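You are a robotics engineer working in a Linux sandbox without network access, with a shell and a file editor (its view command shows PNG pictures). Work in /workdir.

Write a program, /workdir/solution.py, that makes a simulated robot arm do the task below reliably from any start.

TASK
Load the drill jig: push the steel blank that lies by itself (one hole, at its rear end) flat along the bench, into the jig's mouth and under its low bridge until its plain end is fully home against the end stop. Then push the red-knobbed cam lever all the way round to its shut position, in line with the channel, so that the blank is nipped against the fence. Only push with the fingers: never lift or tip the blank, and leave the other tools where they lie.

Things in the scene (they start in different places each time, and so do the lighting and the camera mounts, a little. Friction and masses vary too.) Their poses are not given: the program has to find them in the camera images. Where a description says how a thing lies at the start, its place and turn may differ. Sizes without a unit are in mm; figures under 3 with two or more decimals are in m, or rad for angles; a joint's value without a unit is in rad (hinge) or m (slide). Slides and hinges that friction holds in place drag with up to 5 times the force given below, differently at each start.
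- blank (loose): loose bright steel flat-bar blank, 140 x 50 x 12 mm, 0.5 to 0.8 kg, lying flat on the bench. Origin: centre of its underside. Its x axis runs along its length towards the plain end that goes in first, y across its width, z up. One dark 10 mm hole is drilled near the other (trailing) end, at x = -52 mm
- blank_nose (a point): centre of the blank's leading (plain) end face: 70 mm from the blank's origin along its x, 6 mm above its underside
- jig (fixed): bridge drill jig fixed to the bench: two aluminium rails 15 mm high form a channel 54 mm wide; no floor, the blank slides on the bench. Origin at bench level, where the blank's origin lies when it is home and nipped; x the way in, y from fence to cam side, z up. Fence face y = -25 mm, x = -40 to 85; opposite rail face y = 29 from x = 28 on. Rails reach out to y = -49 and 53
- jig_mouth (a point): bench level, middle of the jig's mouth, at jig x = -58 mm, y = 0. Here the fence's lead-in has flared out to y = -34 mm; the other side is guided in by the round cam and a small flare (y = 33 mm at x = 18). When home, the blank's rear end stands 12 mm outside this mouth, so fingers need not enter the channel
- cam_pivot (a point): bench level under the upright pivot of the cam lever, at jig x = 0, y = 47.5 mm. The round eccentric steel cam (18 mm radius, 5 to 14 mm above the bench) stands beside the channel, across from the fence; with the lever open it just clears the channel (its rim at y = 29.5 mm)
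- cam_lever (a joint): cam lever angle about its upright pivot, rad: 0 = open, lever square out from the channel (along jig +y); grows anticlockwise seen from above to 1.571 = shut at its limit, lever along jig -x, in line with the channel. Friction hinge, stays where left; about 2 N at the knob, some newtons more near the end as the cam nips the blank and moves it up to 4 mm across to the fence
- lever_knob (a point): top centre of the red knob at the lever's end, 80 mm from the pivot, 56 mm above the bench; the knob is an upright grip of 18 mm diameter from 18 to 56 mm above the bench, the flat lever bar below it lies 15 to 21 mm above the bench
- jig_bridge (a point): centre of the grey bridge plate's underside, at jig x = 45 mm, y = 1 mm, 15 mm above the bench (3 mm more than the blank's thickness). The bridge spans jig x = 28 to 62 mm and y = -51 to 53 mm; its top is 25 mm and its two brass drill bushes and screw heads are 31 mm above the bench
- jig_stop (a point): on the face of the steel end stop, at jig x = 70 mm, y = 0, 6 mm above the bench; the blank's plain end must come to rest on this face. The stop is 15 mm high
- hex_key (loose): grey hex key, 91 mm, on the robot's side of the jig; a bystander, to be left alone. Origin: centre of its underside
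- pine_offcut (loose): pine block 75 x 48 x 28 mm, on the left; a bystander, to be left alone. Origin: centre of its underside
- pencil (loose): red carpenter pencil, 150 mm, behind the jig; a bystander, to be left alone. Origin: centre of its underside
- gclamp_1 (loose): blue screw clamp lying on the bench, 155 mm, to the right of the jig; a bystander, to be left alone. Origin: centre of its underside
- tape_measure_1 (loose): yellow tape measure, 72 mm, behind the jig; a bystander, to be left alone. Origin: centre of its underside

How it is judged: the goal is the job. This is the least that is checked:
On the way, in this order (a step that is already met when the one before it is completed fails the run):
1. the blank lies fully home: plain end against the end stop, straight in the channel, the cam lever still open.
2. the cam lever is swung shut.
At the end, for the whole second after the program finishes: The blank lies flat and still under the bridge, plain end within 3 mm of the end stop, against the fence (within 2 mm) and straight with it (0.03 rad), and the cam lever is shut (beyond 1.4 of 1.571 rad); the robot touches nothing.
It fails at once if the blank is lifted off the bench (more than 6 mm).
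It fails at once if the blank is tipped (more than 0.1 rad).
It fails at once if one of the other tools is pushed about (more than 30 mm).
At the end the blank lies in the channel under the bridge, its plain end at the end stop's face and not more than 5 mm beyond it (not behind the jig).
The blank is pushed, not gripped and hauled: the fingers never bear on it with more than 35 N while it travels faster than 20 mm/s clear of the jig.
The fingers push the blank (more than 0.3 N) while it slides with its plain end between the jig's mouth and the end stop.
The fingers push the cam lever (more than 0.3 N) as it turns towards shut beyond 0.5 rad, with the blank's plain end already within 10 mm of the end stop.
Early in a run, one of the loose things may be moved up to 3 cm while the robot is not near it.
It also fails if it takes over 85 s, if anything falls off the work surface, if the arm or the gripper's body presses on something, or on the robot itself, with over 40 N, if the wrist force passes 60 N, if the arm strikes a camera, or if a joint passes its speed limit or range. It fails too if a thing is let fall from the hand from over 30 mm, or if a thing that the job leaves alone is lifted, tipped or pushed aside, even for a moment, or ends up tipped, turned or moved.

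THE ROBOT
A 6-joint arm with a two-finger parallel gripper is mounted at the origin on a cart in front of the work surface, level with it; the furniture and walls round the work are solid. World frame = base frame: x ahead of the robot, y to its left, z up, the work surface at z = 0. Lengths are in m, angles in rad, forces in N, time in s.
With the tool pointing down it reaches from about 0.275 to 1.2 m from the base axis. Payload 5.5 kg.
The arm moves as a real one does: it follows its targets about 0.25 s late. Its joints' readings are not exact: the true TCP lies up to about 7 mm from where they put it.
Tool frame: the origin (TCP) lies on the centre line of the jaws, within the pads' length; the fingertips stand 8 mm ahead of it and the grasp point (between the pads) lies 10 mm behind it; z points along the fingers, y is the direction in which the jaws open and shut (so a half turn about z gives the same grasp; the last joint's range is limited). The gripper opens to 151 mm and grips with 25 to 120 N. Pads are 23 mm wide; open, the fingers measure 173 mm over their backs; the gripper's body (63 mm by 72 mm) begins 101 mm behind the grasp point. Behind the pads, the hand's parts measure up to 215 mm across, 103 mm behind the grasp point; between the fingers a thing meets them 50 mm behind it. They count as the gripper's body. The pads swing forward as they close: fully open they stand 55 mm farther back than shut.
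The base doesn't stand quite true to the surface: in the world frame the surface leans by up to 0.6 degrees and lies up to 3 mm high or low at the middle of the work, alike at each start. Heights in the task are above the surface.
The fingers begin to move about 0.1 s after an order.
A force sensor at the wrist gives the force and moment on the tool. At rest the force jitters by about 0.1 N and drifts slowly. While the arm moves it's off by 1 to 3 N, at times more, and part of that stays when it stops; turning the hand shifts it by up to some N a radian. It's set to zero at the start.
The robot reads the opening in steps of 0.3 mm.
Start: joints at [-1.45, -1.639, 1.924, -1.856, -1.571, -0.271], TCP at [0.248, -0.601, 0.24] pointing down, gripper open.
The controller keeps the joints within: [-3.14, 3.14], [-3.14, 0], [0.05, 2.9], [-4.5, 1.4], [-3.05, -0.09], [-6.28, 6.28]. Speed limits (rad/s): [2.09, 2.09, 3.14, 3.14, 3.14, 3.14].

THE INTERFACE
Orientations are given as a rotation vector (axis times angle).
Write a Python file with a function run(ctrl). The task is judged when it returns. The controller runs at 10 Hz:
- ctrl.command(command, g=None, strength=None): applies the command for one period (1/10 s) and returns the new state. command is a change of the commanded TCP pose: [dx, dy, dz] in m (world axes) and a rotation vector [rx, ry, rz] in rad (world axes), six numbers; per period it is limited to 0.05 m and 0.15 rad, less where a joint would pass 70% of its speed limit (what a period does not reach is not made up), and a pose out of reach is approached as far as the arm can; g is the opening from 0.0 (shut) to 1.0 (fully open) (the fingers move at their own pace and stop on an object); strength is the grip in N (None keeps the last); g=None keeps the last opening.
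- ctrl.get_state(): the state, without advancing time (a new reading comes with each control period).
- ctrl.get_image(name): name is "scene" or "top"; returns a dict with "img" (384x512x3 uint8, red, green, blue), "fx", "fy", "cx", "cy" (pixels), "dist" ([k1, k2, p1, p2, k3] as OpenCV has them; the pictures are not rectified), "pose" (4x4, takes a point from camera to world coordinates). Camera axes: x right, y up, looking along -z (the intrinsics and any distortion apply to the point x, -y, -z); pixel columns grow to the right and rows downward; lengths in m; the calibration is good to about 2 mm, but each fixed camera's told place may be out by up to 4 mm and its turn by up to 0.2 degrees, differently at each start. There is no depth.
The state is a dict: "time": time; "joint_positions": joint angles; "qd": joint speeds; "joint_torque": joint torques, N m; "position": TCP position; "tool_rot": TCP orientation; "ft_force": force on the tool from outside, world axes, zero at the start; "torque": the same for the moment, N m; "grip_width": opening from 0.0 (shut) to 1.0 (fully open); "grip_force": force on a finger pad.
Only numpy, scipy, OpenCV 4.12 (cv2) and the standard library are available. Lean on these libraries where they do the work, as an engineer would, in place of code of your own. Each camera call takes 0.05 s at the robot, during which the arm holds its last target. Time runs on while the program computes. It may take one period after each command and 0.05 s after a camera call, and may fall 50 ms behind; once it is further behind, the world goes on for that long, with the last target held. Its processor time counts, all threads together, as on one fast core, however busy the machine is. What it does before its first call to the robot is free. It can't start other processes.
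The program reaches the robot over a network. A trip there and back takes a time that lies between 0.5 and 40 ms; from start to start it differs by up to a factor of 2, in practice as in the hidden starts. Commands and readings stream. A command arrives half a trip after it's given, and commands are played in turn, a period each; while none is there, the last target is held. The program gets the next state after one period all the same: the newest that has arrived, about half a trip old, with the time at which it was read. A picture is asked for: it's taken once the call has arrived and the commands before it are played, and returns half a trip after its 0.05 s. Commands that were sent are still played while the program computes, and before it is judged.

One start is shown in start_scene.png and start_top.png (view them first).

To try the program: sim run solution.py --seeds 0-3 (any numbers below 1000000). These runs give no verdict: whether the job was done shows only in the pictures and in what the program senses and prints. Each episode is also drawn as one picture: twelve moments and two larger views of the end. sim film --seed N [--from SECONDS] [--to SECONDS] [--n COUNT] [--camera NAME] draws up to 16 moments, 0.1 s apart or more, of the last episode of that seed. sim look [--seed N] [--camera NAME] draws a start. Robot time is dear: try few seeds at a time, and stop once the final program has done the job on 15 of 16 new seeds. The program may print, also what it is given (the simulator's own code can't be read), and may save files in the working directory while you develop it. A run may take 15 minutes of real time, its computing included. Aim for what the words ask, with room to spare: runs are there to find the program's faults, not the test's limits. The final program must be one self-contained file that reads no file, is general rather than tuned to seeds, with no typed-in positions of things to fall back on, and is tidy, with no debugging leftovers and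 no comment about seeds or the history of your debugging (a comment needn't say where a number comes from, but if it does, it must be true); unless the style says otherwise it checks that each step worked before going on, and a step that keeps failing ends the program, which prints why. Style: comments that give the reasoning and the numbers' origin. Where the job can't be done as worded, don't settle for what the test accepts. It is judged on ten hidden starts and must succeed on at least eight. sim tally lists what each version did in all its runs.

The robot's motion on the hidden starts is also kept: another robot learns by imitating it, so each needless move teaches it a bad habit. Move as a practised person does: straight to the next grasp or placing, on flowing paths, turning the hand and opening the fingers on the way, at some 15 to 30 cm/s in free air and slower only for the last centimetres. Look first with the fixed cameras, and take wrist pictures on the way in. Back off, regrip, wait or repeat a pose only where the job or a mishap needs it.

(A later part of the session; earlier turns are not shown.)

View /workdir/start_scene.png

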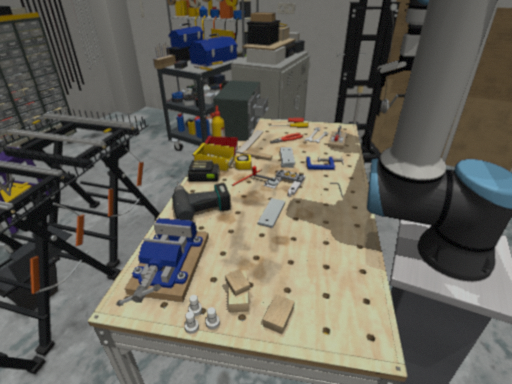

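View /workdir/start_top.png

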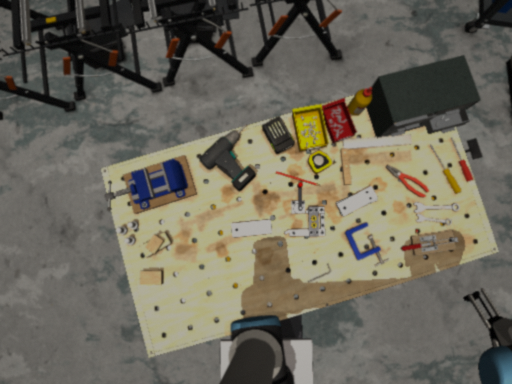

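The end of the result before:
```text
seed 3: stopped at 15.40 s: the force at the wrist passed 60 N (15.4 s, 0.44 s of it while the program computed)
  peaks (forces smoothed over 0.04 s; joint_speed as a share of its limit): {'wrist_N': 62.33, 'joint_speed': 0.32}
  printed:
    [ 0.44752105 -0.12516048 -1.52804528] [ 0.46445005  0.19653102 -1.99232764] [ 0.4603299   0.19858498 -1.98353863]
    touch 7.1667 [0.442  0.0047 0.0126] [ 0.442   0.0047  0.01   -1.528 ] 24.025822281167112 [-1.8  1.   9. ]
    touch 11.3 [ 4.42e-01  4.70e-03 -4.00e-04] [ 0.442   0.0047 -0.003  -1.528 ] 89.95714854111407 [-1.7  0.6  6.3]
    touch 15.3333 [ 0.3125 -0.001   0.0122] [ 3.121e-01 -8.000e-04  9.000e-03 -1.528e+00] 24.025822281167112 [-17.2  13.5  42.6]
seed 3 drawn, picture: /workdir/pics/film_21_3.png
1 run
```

View /workdir/pics/film_21_3.png

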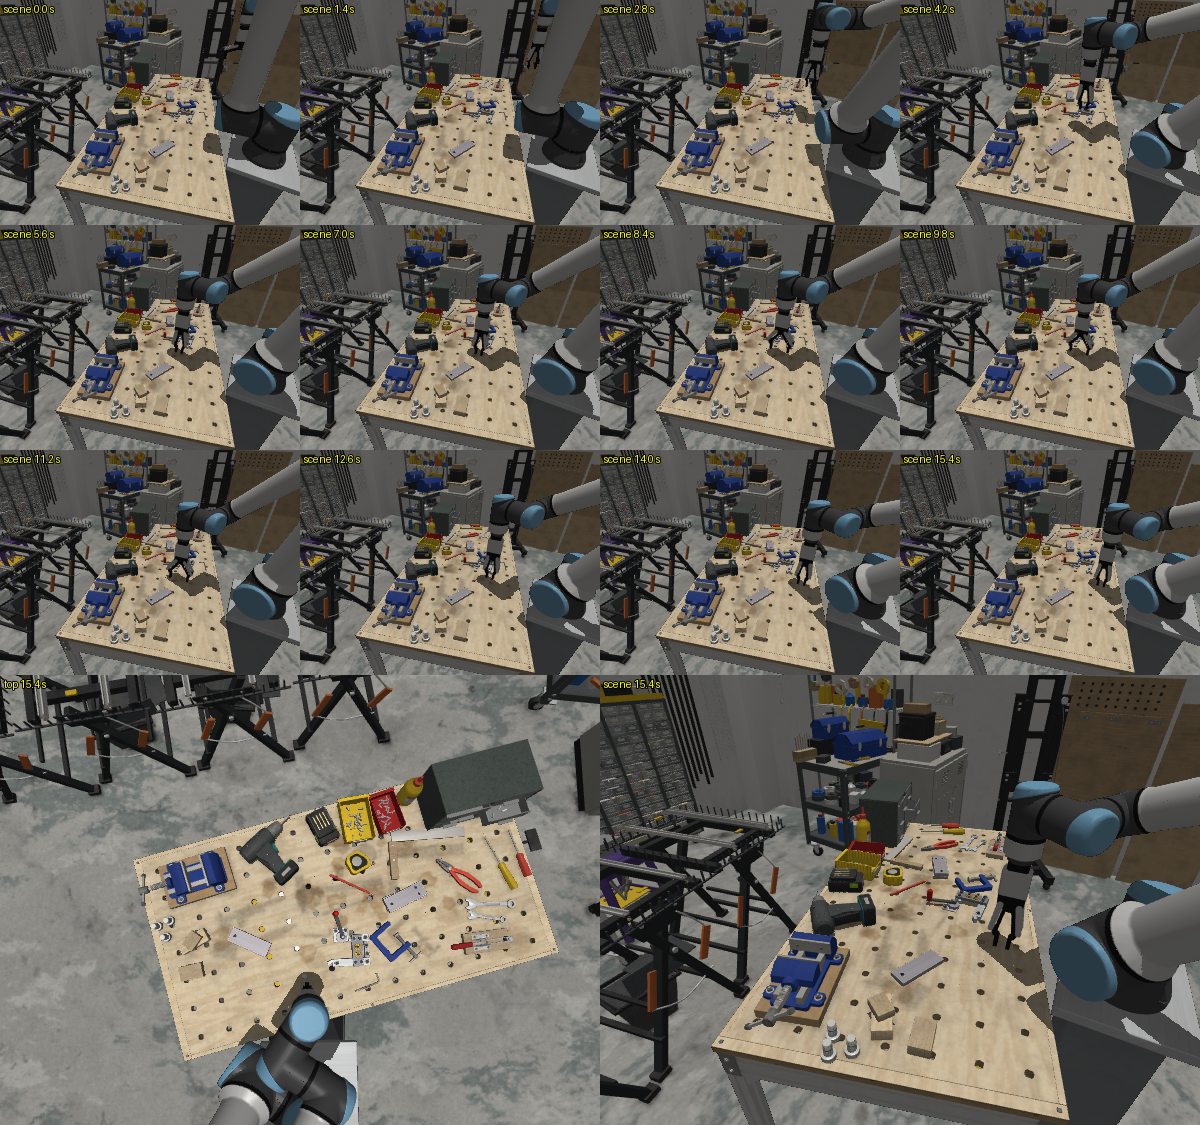

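```bash
cd /workdir; python3 - <<'E'
s=open('ex1.py').read()
s=s.replace("def run(ctrl):\n    L=[];I=[]","L=[];I=[]\ndef run(ctrl):\n    try: run2(ctrl)\n    finally: pickle.dump((L,I),open('data/ex1.pkl','wb'))\ndef run2(ctrl):")
s=s.replace("cur-[0,0,.001,0]","cur-[0,0,.0005,0]").replace("f0[2]>3","f0[2]>2")
s=s.replace("go(at(j,-.13,0,.027)); touch(); pic('mouth')","go(at(j,-.13,0,.016)); touch(); pic('mouth')")
s=s.replace("    go(at(j,-.13,0,.03),g=90/151); wait(8); go(at(j,-.13,0,.015)); touch(); pic('wide')\n    go(at(j,-.13,0,.05),g=24/151); go(at(j,-.13,-.13,.03));  touch()\n    go(at(j,-.13,-.13,.06));","    go(at(j,-.13,0,.04));go(at(j,-.13,.15,.04,1.57),g=90/151);go(at(j,-.13,.15,.009,1.57)); touch(); pic('wide'); go(at(j,-.13,.15,.07,1.57),g=24/151);")
s=s.replace("go(at(b,-.1,0,.027))","go(at(b,-.1,0,.021))")
open('ex1.py','w').write(s)
E
sim run ex1.py --seeds 3
python3 - <<'E'
import pickle,numpy as np,cv2
np.set_printoptions(linewidth=200,suppress=True)
L,I=pickle.load(open('data/ex1.pkl','rb'))
for c,s in L[30:]: print('%.2f'%s['time'],(c[:3]*1e3).round(1),((s['position']-c[:3])*1e3).round(2),s['ft_force'].round(1),s['torque'].round(2),round(s['grip_width']*151,1))
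r=[np.hstack([cv2.resize(d['top']['img'][140:310,170:370],None,fx=2.4,fy=2.4,interpolation=2),cv2.resize(d['scene']['img'][110:280,170:370],None,fx=2.4,fy=2.4,interpolation=2)]) for d in I[1:]]
if len(r)%2: r.append(r[0]*0)
cv2.imwrite('/tmp/a.png',np.vstack([np.hstack(r[i:i+2]) for i in range(0,len(r),2)])[...,::-1])
E
```

View /tmp/a.png

```text
seed 3: ran (32.22 s, 0.44 s of it while the program computed)
  peaks (forces smoothed over 0.04 s; joint_speed as a share of its limit): {'wrist_N': 29.02, 'joint_speed': 0.4}
  printed:
    [ 0.44752105 -0.12516048 -1.52804528] [ 0.46445005  0.19653102 -1.99232764] [ 0.4603299   0.19858498 -1.98353863]
    touch 6.5667 [0.4422 0.0047 0.0125] [ 0.442   0.0047  0.011  -1.528 ] 24.025822281167112 [-5.9  3.3 15.6]
    touch 12.5 [ 0.5919  0.0111 -0.    ] [ 0.5918  0.0111 -0.0015  0.042 ] 89.95714854111407 [-7.4  0.2 16.2]
    touch 18.7667 [0.503  0.289  0.0144] [ 0.5029  0.289   0.013  -1.9879] 24.025822281167112 [-5.2 -2.4 12. ]
    pre [ 0.48517969  0.19036034 -2.00399581]
    c [ 0.47856792  0.17407053 -1.96409003] 0.33148619532585144
    5.0 [0.0849 0.0243 0.0238] [0.086  0.0248 0.2042] 0.21745847165584564
    8.333333333333334 [0.086  0.0248 0.2042] [0.0818 0.0388 0.2442] 0.39274415373802185
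    -11.76470588235294 [0.0818 0.0388 0.2442] [0.07   0.0384 0.3629] 0.20958523452281952
seed 3 drawn, picture: /workdir/pics/film_22_3.png
1 run
3.67 [424.7 -49.3 148.9] [-12.62 -43.25   7.1 ] [ 0.2 -0.4  0.1] [ 0.05 -0.02 -0.01] 24.0
3.77 [429.  -35.8 146.7] [-11.59 -39.62   6.52] [0.6 0.4 0.7] [ 0.06 -0.03 -0.01] 24.0
3.87 [432.8 -24.  144.7] [-10.48 -35.62   5.83] [-0.3  0.7 -1. ] [ 0.06 -0.03  0.01] 24.0
3.97 [436.  -14.  143.1] [ -9.25 -31.28   5.13] [-0.  -0.2  0.3] [ 0.08 -0.03  0.01] 24.0
4.07 [438.5  -6.  141.8] [ -7.9  -26.57   4.37] [ 0.3 -0.7 -0.2] [ 0.07 -0.03 -0.  ] 24.0
4.17 [440.4  -0.1 140.8] [ -6.43 -21.54   3.55] [ 0.6  0.3 -0.9] [ 0.09 -0.04 -0.  ] 24.0
4.27 [441.6   3.5 140.2] [ -4.86 -16.16   2.64] [ 1.1  0.1 -0.9] [ 0.07 -0.03 -0.  ] 24.0
4.37 [442.    4.7 140. ] [ -3.14 -10.45   1.71] [-0.1 -0.8 -0.2] [ 0.08 -0.03 -0.  ] 24.0
4.47 [442.    4.7 133.1] [-1.7  -5.65  7.7 ] [-0.   0.2  0.5] [ 0.08 -0.03  0.01] 24.0
4.57 [442.    4.7 115.4] [-0.7  -2.93 23.07] [-0.2  0.3  0.9] [ 0.06 -0.02 -0.01] 24.0
4.67 [442.    4.7  91.2] [ 0.06 -1.56 40.24] [0.2 0.1 1.2] [ 0.05 -0.01 -0.  ] 24.0
4.77 [442.    4.7  64.8] [ 0.63 -1.   52.97] [-1.3  0.1 -0. ] [ 0.04 -0.01 -0.  ] 24.0
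4.87 [442.    4.7  40.6] [ 1.14 -0.82 57.92] [-0.2  1.3 -0.7] [ 0.02 -0.01 -0.  ] 24.0
4.97 [442.    4.7  22.9] [ 1.41 -0.73 53.38] [-0.6 -0.2 -1.2] [ 0.02 -0.02 -0.  ] 24.0
5.07 [442.    4.7  16. ] [ 1.28 -0.61 38.6 ] [ 1.7 -1.3 -1.1] [ 0.   -0.04  0.  ] 24.0
5.17 [442.    4.7  16. ] [ 0.81 -0.38 21.5 ] [ 0.4 -0.5 -2.1] [ 0.03 -0.02  0.01] 24.0
5.27 [442.    4.7  16. ] [ 0.4  -0.22 10.88] [ 0.7 -0.5 -2. ] [ 0.01 -0.03 -0.  ] 24.0
5.37 [442.    4.7  16. ] [ 0.07 -0.05  5.19] [ 0.5 -0.2 -0.6] [ 0.01 -0.02  0.01] 24.0
5.47 [442.    4.7  16. ] [ 0.04 -0.03  2.52] [-0.  -0.1 -0.7] [ 0.01 -0.    0.  ] 24.0
5.57 [442.    4.7  16. ] [-0.02 -0.02  1.15] [ 0.4 -0.2 -0.4] [ 0.02 -0.01  0.  ] 24.0
5.67 [442.    4.7  15.5] [-0.01 -0.03  1.03] [ 0.2 -0.3 -0.3] [ 0.01 -0.01  0.  ] 24.0
5.77 [442.    4.7  15. ] [-0.01  0.    1.11] [ 0.3 -0.2 -0.1] [ 0.01 -0.02  0.  ] 24.0
5.87 [442.    4.7  14.5] [-0.01 -0.    1.19] [ 0.4 -0.1 -0.4] [ 0.01 -0.02 -0.  ] 24.0
5.97 [442.    4.7  14. ] [-0.01  0.01  1.23] [ 0.4 -0.  -0.4] [ 0.02 -0.02  0.  ] 24.0
6.07 [442.    4.7  13.5] [-0.01  0.01  1.25] [ 0.1 -0.2 -0.4] [ 0.02 -0.01  0.  ] 24.0
6.17 [442.    4.7  13. ] [-0.01 -0.    1.27] [ 0.2 -0.  -0.2] [ 0.01 -0.02  0.  ] 24.0
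6.27 [442.    4.7  12.5] [-0.01  0.    1.27] [ 0.1  0.2 -0.2] [ 0.02 -0.02  0.  ] 24.0
6.37 [442.    4.7  12. ] [-0.01  0.    1.27] [ 0.2  0.1 -0.4] [ 0.02 -0.02 -0.  ] 24.0
6.47 [442.    4.7  11.5] [-0.02 -0.02  1.28] [ 0.2 -0.1 -0.2] [ 0.02 -0.02 -0.  ] 24.0
6.57 [442.    4.7  11. ] [ 0.25 -0.04  1.54] [-5.5  3.1 15.2] [1.22 1.98 0.04] 24.0
6.67 [442.    4.7  19. ] [ 0.38 -0.06 -6.52] [-11.4   5.3  25.8] [2.08 4.52 0.06] 24.0
6.77 [442.    4.7  19. ] [-0.04  0.03 -5.42] [ 0.4  0.6 -0.2] [ 0.02  0.   -0.  ] 24.0
6.87 [442.    4.7  19. ] [ 0.03 -0.01 -3.12] [-0.2 -0.1 -0.7] [ 0.02 -0.02 -0.01] 24.0
7.10 [442.    4.7  24.4] [-0.01 -0.01 -5.98] [-0.1 -0.3 -0.7] [ 0.01 -0.   -0.  ] 24.0
7.20 [442.    4.7  34.6] [ -0.1    0.03 -14.33] [-0.  -0.4 -1.2] [ 0.02 -0.02  0.01] 24.0
7.30 [442.    4.7  40. ] [ -0.13   0.03 -15.37] [-0.1 -0.5 -1.4] [ 0.02 -0.    0.  ] 24.0
7.40 [442.8   4.8  40. ] [-0.74 -0.08 -9.52] [-0.5 -0.2 -0.8] [ 0.02 -0.01 -0.  ] 24.0
7.50 [445.2   4.9  40. ] [-2.77 -0.19 -5.  ] [ 0.5 -0.4 -0.3] [0.01 0.01 0.  ] 35.8
7.60 [448.9   5.   40. ] [-5.7  -0.29 -2.47] [-0.3 -0.6  0. ] [ 0.01  0.03 -0.  ] 51.7
7.70 [454.    5.2  40. ] [-8.84 -0.42 -1.18] [-0.3 -0.6 -0.3] [ 0.01  0.03 -0.  ] 67.6
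7.80 [460.1   5.5  40. ] [-11.95  -0.53  -0.56] [-1.  -1.6  0.1] [ 0.02  0.04 -0.  ] 83.8
7.90 [467.2   5.8  40. ] [-14.75  -0.66  -0.22] [-1.3 -0.9  0.8] [ 0.01  0.02 -0.  ] 90.0
8.00 [475.2   6.1  40. ] [-17.26  -0.79  -0.04] [-1.2 -0.4 -0.4] [ 0.02  0.03 -0.  ] 90.0
8.10 [483.7   6.5  40. ] [-19.41  -0.91   0.07] [-0.2 -0.3 -0.3] [ 0.01  0.02 -0.  ] 90.0
8.20 [492.8   6.9  40. ] [-21.22  -1.     0.11] [-1.7 -1.1 -0.8] [0.02 0.01 0.01] 90.0
8.30 [502.3   7.3  40. ] [-22.61  -1.07   0.18] [-1.4  0.2  1.3] [ 0.01  0.01 -0.  ] 90.0
8.40 [512.    7.7  40. ] [-23.67  -1.13   0.21] [-1.  -2.2  0.4] [ 0.01 -0.   -0.  ] 90.0
8.50 [521.8   8.1  40. ] [-24.31  -1.19   0.24] [ 0.2 -0.4  0. ] [ 0.02  0.   -0.01] 90.0
8.60 [531.5   8.5  40. ] [-24.6   -1.2    0.25] [0.2 0.1 0.1] [ 0.02 -0.01 -0.01] 90.0
8.70 [540.9   9.   40. ] [-24.5   -1.19   0.25] [-0.1  0.1 -0.4] [ 0.02 -0.01 -0.01] 90.0
8.80 [550.    9.3  40. ] [-24.01  -1.18   0.26] [-1.  -0.1 -0.5] [ 0.02 -0.01 -0.  ] 90.0
8.90 [558.6   9.7  40. ] [-23.16  -1.15   0.24] [ 0.3 -1.2 -1.3] [ 0.02 -0.02 -0.01] 90.0
9.00 [566.6  10.1  40. ] [-21.92  -1.1    0.24] [ 0.9 -1.1 -0.7] [ 0.01 -0.03  0.  ] 90.0
9.10 [573.7  10.4  40. ] [-20.32  -0.99   0.2 ] [ 1.4  0.2 -0.7] [ 0.02 -0.02 -0.  ] 90.0
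9.20 [579.8  10.6  40. ] [-18.33  -0.89   0.17] [-0.1 -0.1  0. ] [ 0.02 -0.03  0.  ] 90.0
9.30 [584.8  10.8  40. ] [-15.95  -0.78   0.15] [-0.5 -0.9  0.4] [ 0.02 -0.04  0.  ] 90.0
9.40 [588.6  11.   40. ] [-13.21  -0.64   0.15] [-0.5 -0.4 -0. ] [ 0.01 -0.04  0.01] 90.0
9.50 [591.   11.1  40. ] [-10.09  -0.49   0.11] [ 0.7 -1.4  0.8] [ 0.01 -0.06 -0.01] 90.0
9.60 [591.8  11.1  40. ] [-6.6  -0.32  0.07] [-0.2 -0.3  0.1] [ 0.01 -0.05 -0.  ] 90.0
9.70 [591.8  11.1  32. ] [-3.56 -0.21  7.96] [-0.3 -0.5  0.1] [ 0.02 -0.05 -0.  ] 90.0
9.80 [591.8  11.1  17. ] [-1.58 -0.15 20.79] [-0.4  0.1  0.8] [ 0.01 -0.04 -0.  ] 90.0
9.90 [591.8  11.1   9. ] [-0.51 -0.14 22.48] [ 0.  -0.8  0.7] [ 0.01 -0.04  0.  ] 90.0
10.00 [591.8  11.1   9. ] [-0.23 -0.08 13.89] [-0.1 -0.3 -1.5] [ 0.01 -0.02 -0.  ] 90.0
10.10 [591.8  11.1   9. ] [-0.23 -0.02  7.27] [ 0.1  0.3 -1.3] [ 0.01 -0.01 -0.01] 90.0
10.20 [591.8  11.1   9. ] [-0.18  0.01  3.56] [-0.4 -0.3 -0.5] [ 0.01 -0.01 -0.01] 90.0
10.30 [591.8  11.1   9. ] [-0.12  0.01  1.68] [-0.4 -0.9 -0.4] [ 0.   -0.01 -0.  ] 90.0
10.40 [591.8  11.1   9. ] [-0.07 -0.    0.78] [-0.4 -0.2 -0.9] [ 0.01 -0.01 -0.01] 90.0
10.50 [591.8  11.1   8.5] [-0.05  0.03  0.85] [-0.8 -0.3 -0.2] [ 0.01 -0.01 -0.  ] 90.0
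10.60 [591.8  11.1   8. ] [-0.02  0.01  1.03] [-0.5 -0.2 -0.5] [ 0.02 -0.01  0.  ] 90.0
10.70 [591.8  11.1   7.5] [-0.02  0.01  1.15] [-0.3 -0.3 -0.6] [0.02 0.   0.  ] 90.0
10.80 [591.8  11.1   7. ] [-0.01 -0.01  1.23] [-0.5 -0.1 -0.6] [ 0.02 -0.01  0.  ] 90.0
10.90 [591.8  11.1   6.5] [-0.01 -0.01  1.26] [-0.5 -0.4 -0.6] [ 0.01 -0.01 -0.  ] 90.0
11.00 [591.8  11.1   6. ] [-0.02  0.01  1.27] [-0.1 -0.2 -0.5] [ 0.01 -0.01 -0.  ] 90.0
11.10 [591.8  11.1   5.5] [-0.01 -0.02  1.28] [-0.2 -0.2 -0.5] [ 0.02 -0.   -0.01] 90.0
11.20 [591.8  11.1   5. ] [-0.   -0.01  1.29] [-0.2  0.1 -0.4] [ 0.01 -0.01  0.  ] 90.0
11.30 [591.8  11.1   4.5] [-0.02 -0.    1.29] [-0.4 -0.4 -0.9] [ 0.01 -0.01  0.  ] 90.0
11.40 [591.8  11.1   4. ] [-0.   -0.01  1.28] [-0.3 -0.1 -0.8] [ 0.02 -0.    0.01] 90.0
11.50 [591.8  11.1   3.5] [-0.02  0.    1.29] [-0.5 -0.  -0.8] [ 0.02 -0.    0.01] 90.0
11.60 [591.8  11.1   3. ] [-0.   -0.02  1.28] [-0.4 -0.3 -0.7] [ 0.02 -0.01 -0.01] 90.0
11.70 [591.8  11.1   2.5] [-0.02  0.01  1.28] [-0.5 -0.2 -0.6] [ 0.01 -0.   -0.01] 90.0
11.80 [591.8  11.1   2. ] [-0.03  0.    1.28] [-0.7 -0.1 -0.8] [ 0.01 -0.    0.  ] 90.0
11.90 [591.8  11.1   1.5] [-0.03  0.01  1.26] [-0.3 -0.2 -0.7] [ 0.01 -0.01  0.01] 90.0
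12.00 [591.8  11.1   1. ] [-0.03 -0.    1.27] [-0.1  0.1 -0.8] [ 0.01 -0.    0.01] 90.0
12.10 [591.8  11.1   0.5] [-0.02 -0.01  1.27] [-0.5 -0.3 -0.5] [ 0.02 -0.   -0.  ] 90.0
12.20 [591.8  11.1  -0. ] [-0.   -0.01  1.28] [-0.4 -0.2 -0.7] [ 0.02 -0.01 -0.  ] 90.0
12.30 [591.8  11.1  -0.5] [ 0.01 -0.01  1.3 ] [-0.4 -0.1 -0.5] [ 0.01 -0.02 -0.  ] 90.0
12.40 [591.8  11.1  -1. ] [-0.02 -0.    1.28] [-0.2 -0.2 -0.2] [ 0.01 -0.01 -0.  ] 90.0
12.50 [591.8  11.1  -1.5] [ 0.08 -0.01  1.47] [-7.8 -0.  15.2] [0.88 2.91 0.37] 90.0
12.60 [591.8  11.1   6.5] [ 0.11 -0.   -6.6 ] [-11.7   0.1  21.6] [1.22 4.42 0.56] 90.0
12.70 [591.8  11.1   6.5] [-0.07  0.02 -5.41] [-0.4  0.2 -1. ] [ 0.01  0.01 -0.  ] 90.0
12.80 [591.8  11.1   6.5] [-0.    0.   -3.12] [-0.5 -0.3 -0.2] [ 0.02 -0.01 -0.  ] 90.0
13.03 [591.8  11.1  23. ] [ -0.05   0.01 -16.86] [-0.1 -0.1 -1.4] [ 0.02  0.   -0.  ] 90.0
13.13 [591.8  11.1  53.5] [ -0.29   0.05 -42.81] [-0.4 -0.2 -2. ] [ 0.02 -0.   -0.01] 78.2
13.23 [591.8  11.1  70. ] [ -0.12   0.01 -46.3 ] [-1.3 -1.2 -1.7] [ 0.01 -0.    0.  ] 62.3
13.33 [591.5  12.   70. ] [  0.86  -1.07 -28.78] [-0.9 -0.8  1.5] [ 0.01 -0.03  0.  ] 46.4
13.43 [590.7  14.7  69.9] [  1.91  -3.48 -14.98] [ 0.2 -0.9  1.1] [-0.01 -0.04 -0.  ] 30.2
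13.53 [589.3  18.9  69.7] [ 2.72 -6.65 -7.18] [-0.8 -0.7 -1.1] [-0.02 -0.01  0.  ] 24.0
13.63 [587.5  24.6  69.5] [  3.59 -10.17  -3.15] [-0.  -0.7 -0.5] [-0.02 -0.02  0.01] 24.0
13.73 [585.2  31.7  69.3] [  4.6  -13.68  -1.14] [-0.3 -1.4 -0.7] [-0.03 -0.02  0.  ] 24.0
13.83 [582.6  40.   69. ] [  5.58 -17.07  -0.15] [ 0.7 -0.9 -0.1] [-0.04 -0.03  0.  ] 24.0
13.93 [579.6  49.5  68.6] [  6.59 -20.19   0.39] [-0.8 -0.3 -0.3] [-0.02 -0.03 -0.  ] 24.0
14.03 [576.2  59.9  68.2] [  7.53 -23.05   0.71] [-1.6  0.7  0.1] [-0.03 -0.01  0.  ] 24.0
14.13 [572.6  71.1  67.8] [  8.36 -25.61   0.87] [-1.9  0.4 -0.2] [-0.02 -0.02 -0.01] 24.0
14.23 [568.8  83.2  67.4] [  9.13 -27.85   0.98] [-0.2 -1.3 -1.1] [-0.02 -0.02 -0.  ] 24.0
14.33 [564.7  95.8  67. ] [  9.79 -29.81   1.08] [ 0.7 -0.4 -0.2] [-0.01 -0.02  0.  ] 24.0
14.43 [560.5 108.9  66.5] [ 10.36 -31.44   1.15] [ 0.5  0.9 -0.5] [-0.   -0.02  0.01] 24.0
14.53 [556.2 122.4  66. ] [ 10.83 -32.76   1.2 ] [-0.3  0.2 -0.3] [ 0.   -0.02 -0.  ] 24.0
14.63 [551.8 136.2  65.5] [ 11.18 -33.77   1.24] [-0.3 -0.9 -0.5] [ 0.01 -0.   -0.01] 24.0
14.73 [547.4 150.1  65. ] [ 11.43 -34.48   1.26] [-0.7  0.5  0.7] [ 0.   -0.02 -0.  ] 24.0
14.83 [542.9 163.9  64.5] [ 11.6  -34.89   1.28] [-1.2 -1.7  0. ] [ 0.01 -0.02  0.  ] 24.0
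14.93 [538.5 177.7  64. ] [ 11.61 -34.94   1.27] [-1.4 -0.9 -0. ] [ 0.02 -0.02 -0.  ] 24.0
15.03 [534.2 191.2  63.5] [ 11.56 -34.71   1.26] [-0.9 -1.2 -1.6] [ 0.02 -0.01 -0.01] 24.0
15.13 [530.  204.3  63. ] [ 11.39 -34.16   1.25] [-0.1  0.9  0.5] [ 0.02 -0.   -0.01] 24.0
15.23 [526.  216.9  62.6] [ 11.1  -33.3    1.22] [-2.1 -1.1 -0.6] [ 0.03 -0.   -0.  ] 24.0
15.33 [522.1 229.   62.2] [ 10.7  -32.14   1.15] [-0.   0.1 -1.4] [ 0.04 -0.    0.  ] 24.0
15.43 [518.5 240.2  61.8] [ 10.23 -30.66   1.13] [-0.3 -0.2 -0.2] [ 0.03 -0.01  0.  ] 24.0
15.53 [515.2 250.7  61.4] [  9.61 -28.85   1.06] [ 0.9 -1.2 -0.2] [ 0.05 -0.01  0.  ] 24.0
15.63 [512.2 260.1  61. ] [  8.88 -26.75   0.97] [ 1.7 -0.3  0.3] [ 0.06 -0.01 -0.  ] 24.0
15.73 [509.5 268.4  60.7] [  8.1  -24.32   0.9 ] [ 1.2 -0.8 -0.3] [ 0.05 -0.01 -0.  ] 24.0
15.83 [507.2 275.5  60.5] [  7.15 -21.56   0.79] [-0.6 -0.  -1.5] [ 0.06 -0.   -0.  ] 24.0
15.93 [505.4 281.2  60.3] [  6.12 -18.51   0.68] [ 0.3 -0.7 -0.3] [ 0.06 -0.01  0.  ] 24.0
16.03 [504.  285.4  60.1] [  5.   -15.13   0.55] [-1.1 -1.3 -1.7] [ 0.07 -0.   -0.  ] 24.0
16.13 [503.2 288.1  60. ] [  3.77 -11.43   0.42] [-0.5 -0.4 -0.9] [0.07 0.   0.  ] 24.0
16.23 [502.9 289.   60. ] [ 2.43 -7.43  0.27] [ 1.  -0.7  0.8] [ 0.07 -0.    0.01] 24.0
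16.47 [502.9 289.   49.9] [ 0.56 -1.59 10.05] [-0.4 -0.5 -0.1] [ 0.04  0.   -0.  ] 24.0
16.57 [502.9 289.   31.1] [ 0.49 -0.68 26.12] [ 0.1 -0.4  1. ] [ 0.04 -0.01  0.  ] 24.0
16.67 [502.9 289.   21. ] [ 0.56 -0.23 28.17] [-0.6 -1.   0.8] [ 0.03 -0.01 -0.  ] 24.0
16.77 [502.9 289.   21. ] [ 0.35 -0.09 17.45] [-0.1 -0.3 -1. ] [ 0.03 -0.02 -0.  ] 24.0
16.87 [502.9 289.   21. ] [ 0.05 -0.09  9.16] [-0.2  0.5 -1.9] [ 0.03 -0.01 -0.  ] 24.0
16.97 [502.9 289.   21. ] [-0.07 -0.06  4.47] [-0.2  0.3 -0.2] [ 0.03 -0.01 -0.01] 24.0
17.07 [502.9 289.   21. ] [-0.08 -0.03  2.12] [-0.   0.2 -0.3] [ 0.03 -0.03 -0.  ] 24.0
17.17 [502.9 289.   21. ] [-0.05 -0.03  0.99] [ 0.4  0.1 -0.6] [ 0.03 -0.02  0.01] 24.0
17.27 [502.9 289.   20.5] [-0.06 -0.02  0.94] [ 0.5 -0.1 -0.6] [ 0.03 -0.02 -0.  ] 24.0
17.37 [502.9 289.   20. ] [0.  0.  1.1] [ 0.2 -0.1 -0.2] [ 0.03 -0.02 -0.  ] 24.0
17.47 [502.9 289.   19.5] [-0.01  0.01  1.18] [ 0.1  0.  -0.3] [ 0.03 -0.01 -0.  ] 24.0
17.57 [502.9 289.   19. ] [-0.05  0.01  1.22] [ 0.1  0.2 -0.3] [ 0.03 -0.02 -0.  ] 24.0
17.67 [502.9 289.   18.5] [-0.02 -0.    1.26] [ 0.3 -0.3 -0.2] [ 0.03 -0.02  0.01] 24.0
17.77 [502.9 289.   18. ] [-0.03 -0.01  1.25] [ 0.5  0.1 -0.2] [ 0.03 -0.02  0.  ] 24.0
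17.87 [502.9 289.   17.5] [-0.01 -0.    1.27] [-0.   0.4 -0.3] [ 0.03 -0.03 -0.  ] 24.0
17.97 [502.9 289.   17. ] [-0.02  0.    1.26] [ 0.3 -0.1 -0.1] [ 0.03 -0.02 -0.  ] 24.0
18.07 [502.9 289.   16.5] [ 0.01 -0.02  1.29] [ 0.  -0.3 -0.1] [ 0.03 -0.02  0.  ] 24.0
18.17 [502.9 289.   16. ] [ 0.   -0.01  1.29] [ 0.5 -0.5 -0.1] [ 0.02 -0.03  0.01] 24.0
18.27 [502.9 289.   15.5] [-0.01 -0.    1.28] [ 0.5 -0.2 -0.2] [ 0.02 -0.03  0.01] 24.0
18.37 [502.9 289.   15. ] [-0.01  0.01  1.29] [ 0.4 -0.3  0. ] [ 0.02 -0.01  0.  ] 24.0
18.47 [502.9 289.   14.5] [-0.02 -0.01  1.26] [ 0.3 -0.5 -0.3] [ 0.03 -0.02  0.01] 24.0
18.57 [502.9 289.   14. ] [-0.01  0.    1.29] [ 0.6 -0.5 -0.1] [ 0.02 -0.03  0.02] 24.0
18.67 [502.9 289.   13.5] [-0.01 -0.01  1.28] [ 0.3 -0.2 -0.3] [ 0.02 -0.02  0.  ] 24.0
18.77 [502.9 289.   13. ] [ 0.11 -0.01  1.42] [-4.8 -2.3 11.3] [-0.77  1.92 -0.  ] 24.0
18.87 [502.9 289.   21. ] [ 0.18 -0.04 -6.64] [-8.7 -3.4 17.8] [-1.18  3.53  0.01] 24.0
18.97 [502.9 289.   21. ] [-0.08 -0.03 -5.45] [ 0.2  0.1 -0.4] [ 0.03 -0.01  0.01] 24.0
19.07 [502.9 289.   21. ] [ 0.01  0.02 -3.12] [ 0.5 -0.5 -0.3] [ 0.03 -0.03  0.01] 24.0
19.17 [502.9 289.   20.3] [ 0.04  0.03 -0.93] [ 0.1 -0.5 -0.6] [ 0.02 -0.02 -0.  ] 24.0
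19.27 [502.9 289.   19.1] [0.09 0.02 0.97] [-0.3 -0.4  0. ] [ 0.02 -0.02 -0.01] 24.0
19.37 [502.9 289.   18.4] [ 0.04 -0.    1.52] [-0.3 -0.5 -0.2] [ 0.03 -0.01  0.  ] 24.0
19.60 [501.7 286.2  18.4] [1.21 2.66 0.43] [ 0.  -0.5 -0.4] [ 0.05 -0.03  0.  ] 24.0
19.70 [500.5 283.5  18.4] [2.1  4.71 0.22] [ 0.6 -0.  -0.2] [ 0.06 -0.02  0.01] 24.0
19.80 [499.3 280.8  18.4] [2.61 5.87 0.13] [ 0.7 -0.6 -0.1] [ 0.04 -0.03 -0.  ] 24.0
19.90 [498.  278.   18.4] [2.86 6.45 0.05] [0.3 0.3 0. ] [ 0.03 -0.02 -0.  ] 24.0
20.00 [496.8 275.3  18.4] [2.99 6.73 0.03] [-0.1  0.5  0.1] [ 0.04 -0.02 -0.  ] 24.0
20.10 [495.6 272.5  18.4] [3.07 6.86 0.02] [-0.  -0.5 -1.2] [ 0.03 -0.02  0.01] 24.0
20.20 [494.4 269.8  18.4] [3.13 7.02 0.04] [ 0.4  1.5 -1.3] [ 0.69 -0.23  0.02] 24.0
20.30 [493.2 267.   18.4] [3.13 7.04 0.03] [-0.1  1.6 -1.9] [ 0.53 -0.19  0.01] 24.0
20.40 [492.  264.3  18.4] [3.13 7.06 0.03] [-0.2  1.  -1.8] [ 0.52 -0.19  0.02] 24.0
20.50 [490.8 261.6  18.4] [3.12 7.06 0.02] [ 0.2  1.  -1.3] [ 0.51 -0.18  0.02] 24.0
20.60 [490.8 261.6  18.4] [ 1.87  4.36 -0.01] [ 0.5  0.8 -1.4] [ 0.46 -0.17  0.03] 24.0
20.70 [490.8 261.6  18.4] [ 0.97  2.35 -0.02] [-0.3  0.3 -1.6] [ 0.45 -0.16  0.02] 24.0
20.80 [490.8 261.6  18.4] [ 0.47  1.2  -0.01] [ 0.3  0.6 -1.9] [ 0.47 -0.16  0.01] 24.0
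20.90 [490.8 261.6  18.4] [ 0.2   0.62 -0.02] [ 0.4  0.8 -1.7] [ 0.48 -0.18  0.02] 24.0
21.13 [485.8 258.3  18.4] [ 4.92  3.42 -0.02] [ 1.1  1.3 -1.7] [ 0.53 -0.27  0.03] 24.0
21.23 [480.9 254.8  18.4] [8.58 5.92 0.03] [ 1.1  1.5 -1.6] [ 0.51 -0.31  0.02] 24.0
21.33 [476.  251.3  18.4] [10.48  7.49  0.03] [ 0.7  1.5 -2.6] [ 0.48 -0.27  0.03] 24.0
21.43 [471.3 247.6  18.4] [11.34  8.42  0.03] [ 0.5  1.8 -1.5] [ 0.46 -0.25  0.03] 24.0
21.53 [466.7 243.8  18.4] [11.64  9.02  0.03] [-0.2  1.1 -1.7] [ 0.46 -0.22  0.02] 24.0
21.63 [462.1 239.9  18.4] [11.66  9.47  0.06] [ 0.3  0.8 -1.3] [ 0.46 -0.2   0.03] 24.0
21.73 [457.7 235.9  18.4] [11.54  9.81  0.06] [ 1.   1.3 -0.4] [ 0.45 -0.2   0.02] 24.0
21.83 [453.3 231.8  18.4] [11.33 10.13  0.05] [ 0.3  0.4 -1. ] [ 0.45 -0.18  0.02] 24.0
21.93 [449.1 227.6  18.4] [11.08 10.42  0.06] [-0.1  1.  -0.9] [ 0.45 -0.15  0.02] 24.0
22.03 [449.1 227.6  18.4] [6.77 6.44 0.06] [ 0.2  0.9 -2.3] [ 0.39 -0.11  0.02] 24.0
22.13 [449.1 227.6  18.4] [3.58 3.44 0.05] [ 0.2 -0.2 -1.5] [ 0.37 -0.11  0.02] 24.0
22.23 [449.1 227.6  18.4] [1.74 1.74 0.  ] [ 0.2  0.6 -1.1] [ 0.41 -0.12  0.02] 24.0
22.33 [449.1 227.6  18.4] [ 0.8   0.89 -0.01] [-0.2  1.5 -0.9] [ 0.44 -0.14  0.02] 24.0
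22.43 [449.1 227.6  18.4] [0.4  0.47 0.02] [ 0.2  1.  -0.9] [ 0.45 -0.13  0.03] 24.0
22.67 [442.9 223.6  18.4] [6.21 4.07 0.01] [ 0.8  1.2 -0.8] [ 0.52 -0.22  0.02] 24.0
22.77 [436.8 219.3  18.4] [10.65  7.2   0.03] [ 1.5  1.8 -1.7] [ 0.48 -0.25  0.03] 24.0
22.87 [430.9 214.8  18.4] [12.9   9.27  0.03] [ 0.6  1.3 -2. ] [ 0.46 -0.23  0.03] 24.0
22.97 [425.2 210.1  18.4] [13.83 10.63  0.06] [ 1.1  1.  -0.8] [ 0.43 -0.18  0.03] 24.0
23.07 [419.7 205.1  18.4] [14.04 11.58  0.09] [ 0.5  2.  -2. ] [ 0.43 -0.15  0.03] 24.0
23.17 [414.4 199.9  18.4] [13.86 12.33  0.12] [ 0.4  0.3 -0.9] [ 0.42 -0.1   0.02] 24.0
23.27 [409.3 194.5  18.4] [13.45 12.96  0.11] [ 0.4  0.9 -1.4] [ 0.4  -0.11  0.03] 24.0
23.37 [404.5 188.9  18.4] [12.97 13.54  0.11] [ 1.1  0.1 -0.8] [ 0.4  -0.08  0.02] 24.0
23.47 [399.9 183.1  18.4] [12.43 14.08  0.12] [ 0.1  1.3 -2. ] [ 0.41 -0.06  0.02] 24.0
23.57 [399.9 183.1  18.4] [7.54 8.68 0.11] [ 0.6  0.8 -1.7] [ 0.3  -0.01  0.02] 24.0
23.67 [399.9 183.1  18.4] [3.94 4.61 0.06] [ 0.2  0.2 -0.9] [ 0.31 -0.01  0.02] 24.0
23.77 [399.9 183.1  18.4] [1.96 2.31 0.05] [ 0.1  0.6 -0.8] [ 0.32 -0.04  0.02] 24.0
23.87 [399.9 183.1  18.4] [0.95 1.15 0.02] [ 0.2  1.1 -0.4] [ 0.34 -0.07  0.01] 24.0
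23.97 [399.9 183.1  18.4] [0.45 0.57 0.02] [ 0.1  0.8 -0.5] [ 0.36 -0.08  0.03] 24.0
24.21 [408.3 179.3  18.4] [-8.22  3.85  0.01] [-0.4  1.6 -0.3] [0.58 0.15 0.03] 24.0
24.31 [416.5 175.1  18.4] [-14.43   7.14  -0.13] [-1.5  1.6 -0.5] [0.61 0.44 0.02] 24.0
24.41 [424.4 170.3  18.4] [-17.52   9.55  -0.07] [-1.5  1.8 -0.5] [0.55 0.36 0.01] 24.0
24.51 [432.  165.2  18.4] [-18.7   11.37  -0.02] [-1.6  1.   0.3] [0.52 0.29 0.02] 24.0
24.61 [439.3 159.5  18.4] [-18.89  12.86  -0.01] [-0.2  1.3 -0.2] [0.5  0.23 0.02] 24.0
24.71 [446.2 153.5  18.4] [-18.54  14.15  -0.03] [ 0.5 -0.8 -0.6] [0.49 0.2  0.01] 24.0
24.81 [452.8 147.1  18.4] [-17.87  15.31  -0.03] [-0.4  1.1 -1.5] [0.5  0.17 0.01] 24.0
24.91 [459.  140.3  18.4] [-17.03  16.38  -0.05] [-0.3  0.9 -1.4] [0.5  0.15 0.01] 24.0
25.01 [464.8 133.1  18.4] [-16.08  17.36  -0.06] [-0.2  2.1 -0.7] [0.5  0.12 0.02] 24.0
25.11 [464.8 133.1  18.4] [-9.76 10.89 -0.05] [ 0.8  1.4 -1.6] [0.36 0.04 0.01] 24.0
25.21 [464.8 133.1  18.4] [-5.09  5.84  0.02] [-0.   0.6 -1. ] [0.36 0.   0.01] 24.0
25.31 [464.8 133.1  18.4] [-2.56  2.95 -0.02] [-0.1  0.1 -0.6] [0.43 0.03 0.01] 24.0
25.41 [464.8 133.1  18.4] [-1.29  1.47 -0.05] [-0.2  1.3 -1.1] [0.47 0.06 0.  ] 24.0
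25.51 [464.8 133.1  18.4] [-0.67  0.76 -0.06] [-0.4  0.8 -0.8] [0.51 0.07 0.01] 24.0
25.74 [464.8 133.1  27.8] [-0.29  0.22 -9.32] [-0.2  1.3 -2.3] [ 0.54 -0.01  0.02] 24.0
25.84 [464.8 133.1  50.1] [ -0.41   0.17 -29.14] [ 0.3  0.5 -2.7] [ 0.41 -0.02  0.02] 24.0
25.94 [464.8 133.1  76.7] [ -0.23   0.02 -46.99] [ 0.1 -1.2 -2.8] [ 0.02 -0.02 -0.01] 24.0
26.04 [464.8 133.1  99.1] [  0.28  -0.03 -53.48] [ 0.2 -0.7 -2.2] [ 0.02 -0.02 -0.  ] 24.0
26.14 [464.8 133.1 108.4] [  0.93  -0.09 -43.04] [0.9 0.7 0.1] [ 0.02 -0.04  0.  ] 24.0
26.24 [465.8 130.6 108.3] [  0.28   2.38 -24.84] [-0.4  0.7  1.1] [ 0.04 -0.02 -0.01] 24.0
26.34 [468.6 123.4 108.1] [ -2.46   8.84 -12.49] [ 0.3 -0.7  0.2] [0.1  0.01 0.  ] 24.0
26.44 [473.1 112.2 107.8] [-6.19 17.38 -5.7 ] [ 0.2  0.9 -0.1] [ 0.13  0.03 -0.  ] 24.0
26.54 [478.9  97.4 107.4] [-9.99 26.39 -2.18] [-0.7  0.8 -0.1] [ 0.15  0.02 -0.01] 24.0
26.64 [485.8  79.8 106.8] [-13.33  34.85  -0.32] [-0.3  0.5 -0.4] [0.13 0.03 0.  ] 24.0
26.74 [493.7  59.8 106.2] [-16.23  42.33   0.6 ] [-0.2  0.1 -0.4] [ 0.12  0.03 -0.  ] 24.0
26.84 [502.3  38.1 105.6] [-18.5   48.59   1.15] [0.  0.7 0. ] [ 0.1   0.02 -0.  ] 24.0
26.94 [511.3  15.2 104.9] [-20.15  53.42   1.53] [ 0.4  1.  -1.3] [0.09 0.   0.  ] 24.0
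27.04 [520.5  -8.3 104.2] [-21.29  56.87   1.72] [ 0.3 -1.  -0.4] [ 0.07  0.   -0.  ] 24.0
27.14 [529.7 -31.8 103.5] [-21.89  58.82   1.85] [-0.9 -0.1 -1.3] [ 0.04 -0.01  0.  ] 24.0
27.24 [538.8 -54.6 102.8] [-21.93  59.24   1.93] [-0.6  1.8 -1.7] [ 0.04 -0.01 -0.  ] 24.0
27.34 [547.3 -76.4 102.2] [-21.47  58.14   1.94] [-1.   0.4 -0.1] [ 0.01 -0.01 -0.  ] 24.0
27.44 [555.2 -96.3 101.6] [-20.45  55.54   1.91] [ 0.5 -0.3 -1.4] [-0.01 -0.02 -0.01] 24.0
27.54 [ 562.1 -114.   101.1] [-18.9   51.39   1.82] [ 0.6 -0.7 -3.1] [-0.03 -0.04  0.01] 24.0
27.64 [ 567.9 -128.7  100.6] [-16.83  45.73   1.66] [ 0.3 -0.9 -0.9] [-0.06 -0.04  0.01] 24.0
27.74 [ 572.4 -140.   100.3] [-14.21  38.55   1.43] [ 0.8 -0.8 -0.4] [-0.07 -0.05  0.01] 24.0
27.84 [ 575.2 -147.2  100.1] [-11.    29.86   1.13] [ 0.2 -0.8 -0.4] [-0.11 -0.06  0.  ] 24.0
27.94 [ 576.2 -149.7  100. ] [-7.24 19.71  0.73] [ 1.5 -0.7 -1.6] [-0.12 -0.06  0.  ] 24.0
28.18 [ 575.8 -149.1  100. ] [-1.19  3.67  0.17] [ 0.7 -0.5 -1. ] [-0.06 -0.04  0.  ] 24.0
28.27 [ 574.9 -147.4  100. ] [ 0.47 -0.1   0.08] [ 0.2 -0.7 -0.7] [-0.04 -0.04  0.  ] 24.0
28.38 [ 573.3 -144.7  100. ] [ 2.07 -3.24  0.05] [ 0.3 -0.5 -0.2] [-0.04 -0.04 -0.01] 24.0
28.48 [ 571.2 -141.1  100. ] [ 3.54 -5.94  0.03] [-0.   0.  -0.7] [-0.03 -0.03 -0.01] 24.0
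28.57 [ 568.7 -136.7  100. ] [ 4.87 -8.36 -0.  ] [ 0.9  0.  -1. ] [-0.02 -0.03 -0.  ] 24.0
28.68 [ 565.7 -131.6  100. ] [  6.08 -10.48   0.02] [-0.5 -0.4 -1.2] [-0.03 -0.02 -0.  ] 24.0
28.77 [ 562.4 -125.9  100. ] [  7.13 -12.3    0.02] [ 0.6 -0.   0.5] [-0.02 -0.04  0.01] 24.0
28.88 [ 558.9 -119.7  100. ] [  8.05 -13.85   0.04] [ 0.6  0.6 -0.8] [-0.02 -0.03  0.01] 24.0
28.98 [ 555.1 -113.2  100. ] [  8.79 -15.11   0.03] [ 0.3 -0.8 -0.7] [-0.01 -0.03 -0.01] 24.0
29.07 [ 551.2 -106.4  100. ] [  9.39 -16.14   0.04] [-0.5 -0.8 -1.4] [ 0.   -0.02  0.  ] 24.0
29.18 [547.1 -99.5 100. ] [  9.83 -16.86   0.05] [-0.4 -0.4 -1.2] [ 0.   -0.02  0.  ] 24.0
29.27 [543.1 -92.5 100. ] [ 10.12 -17.31   0.07] [ 0.7 -0.8  0.6] [-0.   -0.02 -0.01] 24.0
29.38 [539.1 -85.5 100. ] [ 10.22 -17.5    0.07] [ 0.2 -0.3  1. ] [ 0.01 -0.01  0.  ] 24.0
29.48 [535.1 -78.7 100. ] [ 10.19 -17.43   0.07] [-0.2  0.3 -0.7] [ 0.01 -0.01  0.  ] 24.0
29.57 [531.4 -72.2 100. ] [ 10.01 -17.09   0.06] [-0.5  1.1 -0.8] [ 0.02 -0.01  0.  ] 24.0
29.68 [527.8 -66.  100. ] [  9.64 -16.49   0.07] [ 0.5  0.3 -0.9] [ 0.01 -0.01  0.  ] 24.0
29.77 [524.5 -60.4 100. ] [  9.12 -15.6    0.05] [ 0.2  0.7 -1.4] [ 0.03 -0.01  0.  ] 24.0
29.88 [521.6 -55.3 100. ] [  8.47 -14.44   0.06] [ 0.6 -0.9 -0.1] [ 0.02 -0.01 -0.  ] 24.0
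29.98 [519.  -50.9 100. ] [  7.64 -13.05   0.06] [-0.4 -0.8  0.4] [ 0.03 -0.   -0.  ] 24.0
30.07 [516.9 -47.2 100. ] [  6.62 -11.34   0.02] [-0.6  0.2 -1. ] [0.04 0.   0.  ] 24.0
30.18 [515.4 -44.5 100. ] [ 5.49 -9.4   0.03] [ 0.1 -0.6  0.3] [ 0.04  0.01 -0.01] 24.0
30.27 [514.4 -42.8 100. ] [ 4.22 -7.19  0.04] [-1.3 -0.7 -0.3] [ 0.04  0.01 -0.01] 24.0
30.38 [514.  -42.2 100. ] [ 2.73 -4.67  0.01] [ 0.1 -0.6 -0.1] [ 0.05  0.01 -0.  ] 24.0
30.48 [514.  -42.2 100. ] [ 1.48 -2.54  0.01] [-0.  -0.8 -1.1] [ 0.04  0.   -0.  ] 24.0
30.57 [514.  -42.2 100. ] [ 0.73 -1.26 -0.  ] [ 0.1 -0.8 -0.6] [ 0.03  0.01 -0.01] 24.0
30.68 [514.  -42.2 100. ] [ 0.34 -0.61  0.  ] [-0.1 -0.1 -0.4] [ 0.02 -0.01 -0.  ] 24.0
30.77 [514.  -42.2 100. ] [ 0.15 -0.29 -0.  ] [ 0.  -0.2 -0.1] [ 0.02 -0.01 -0.  ] 24.0
```

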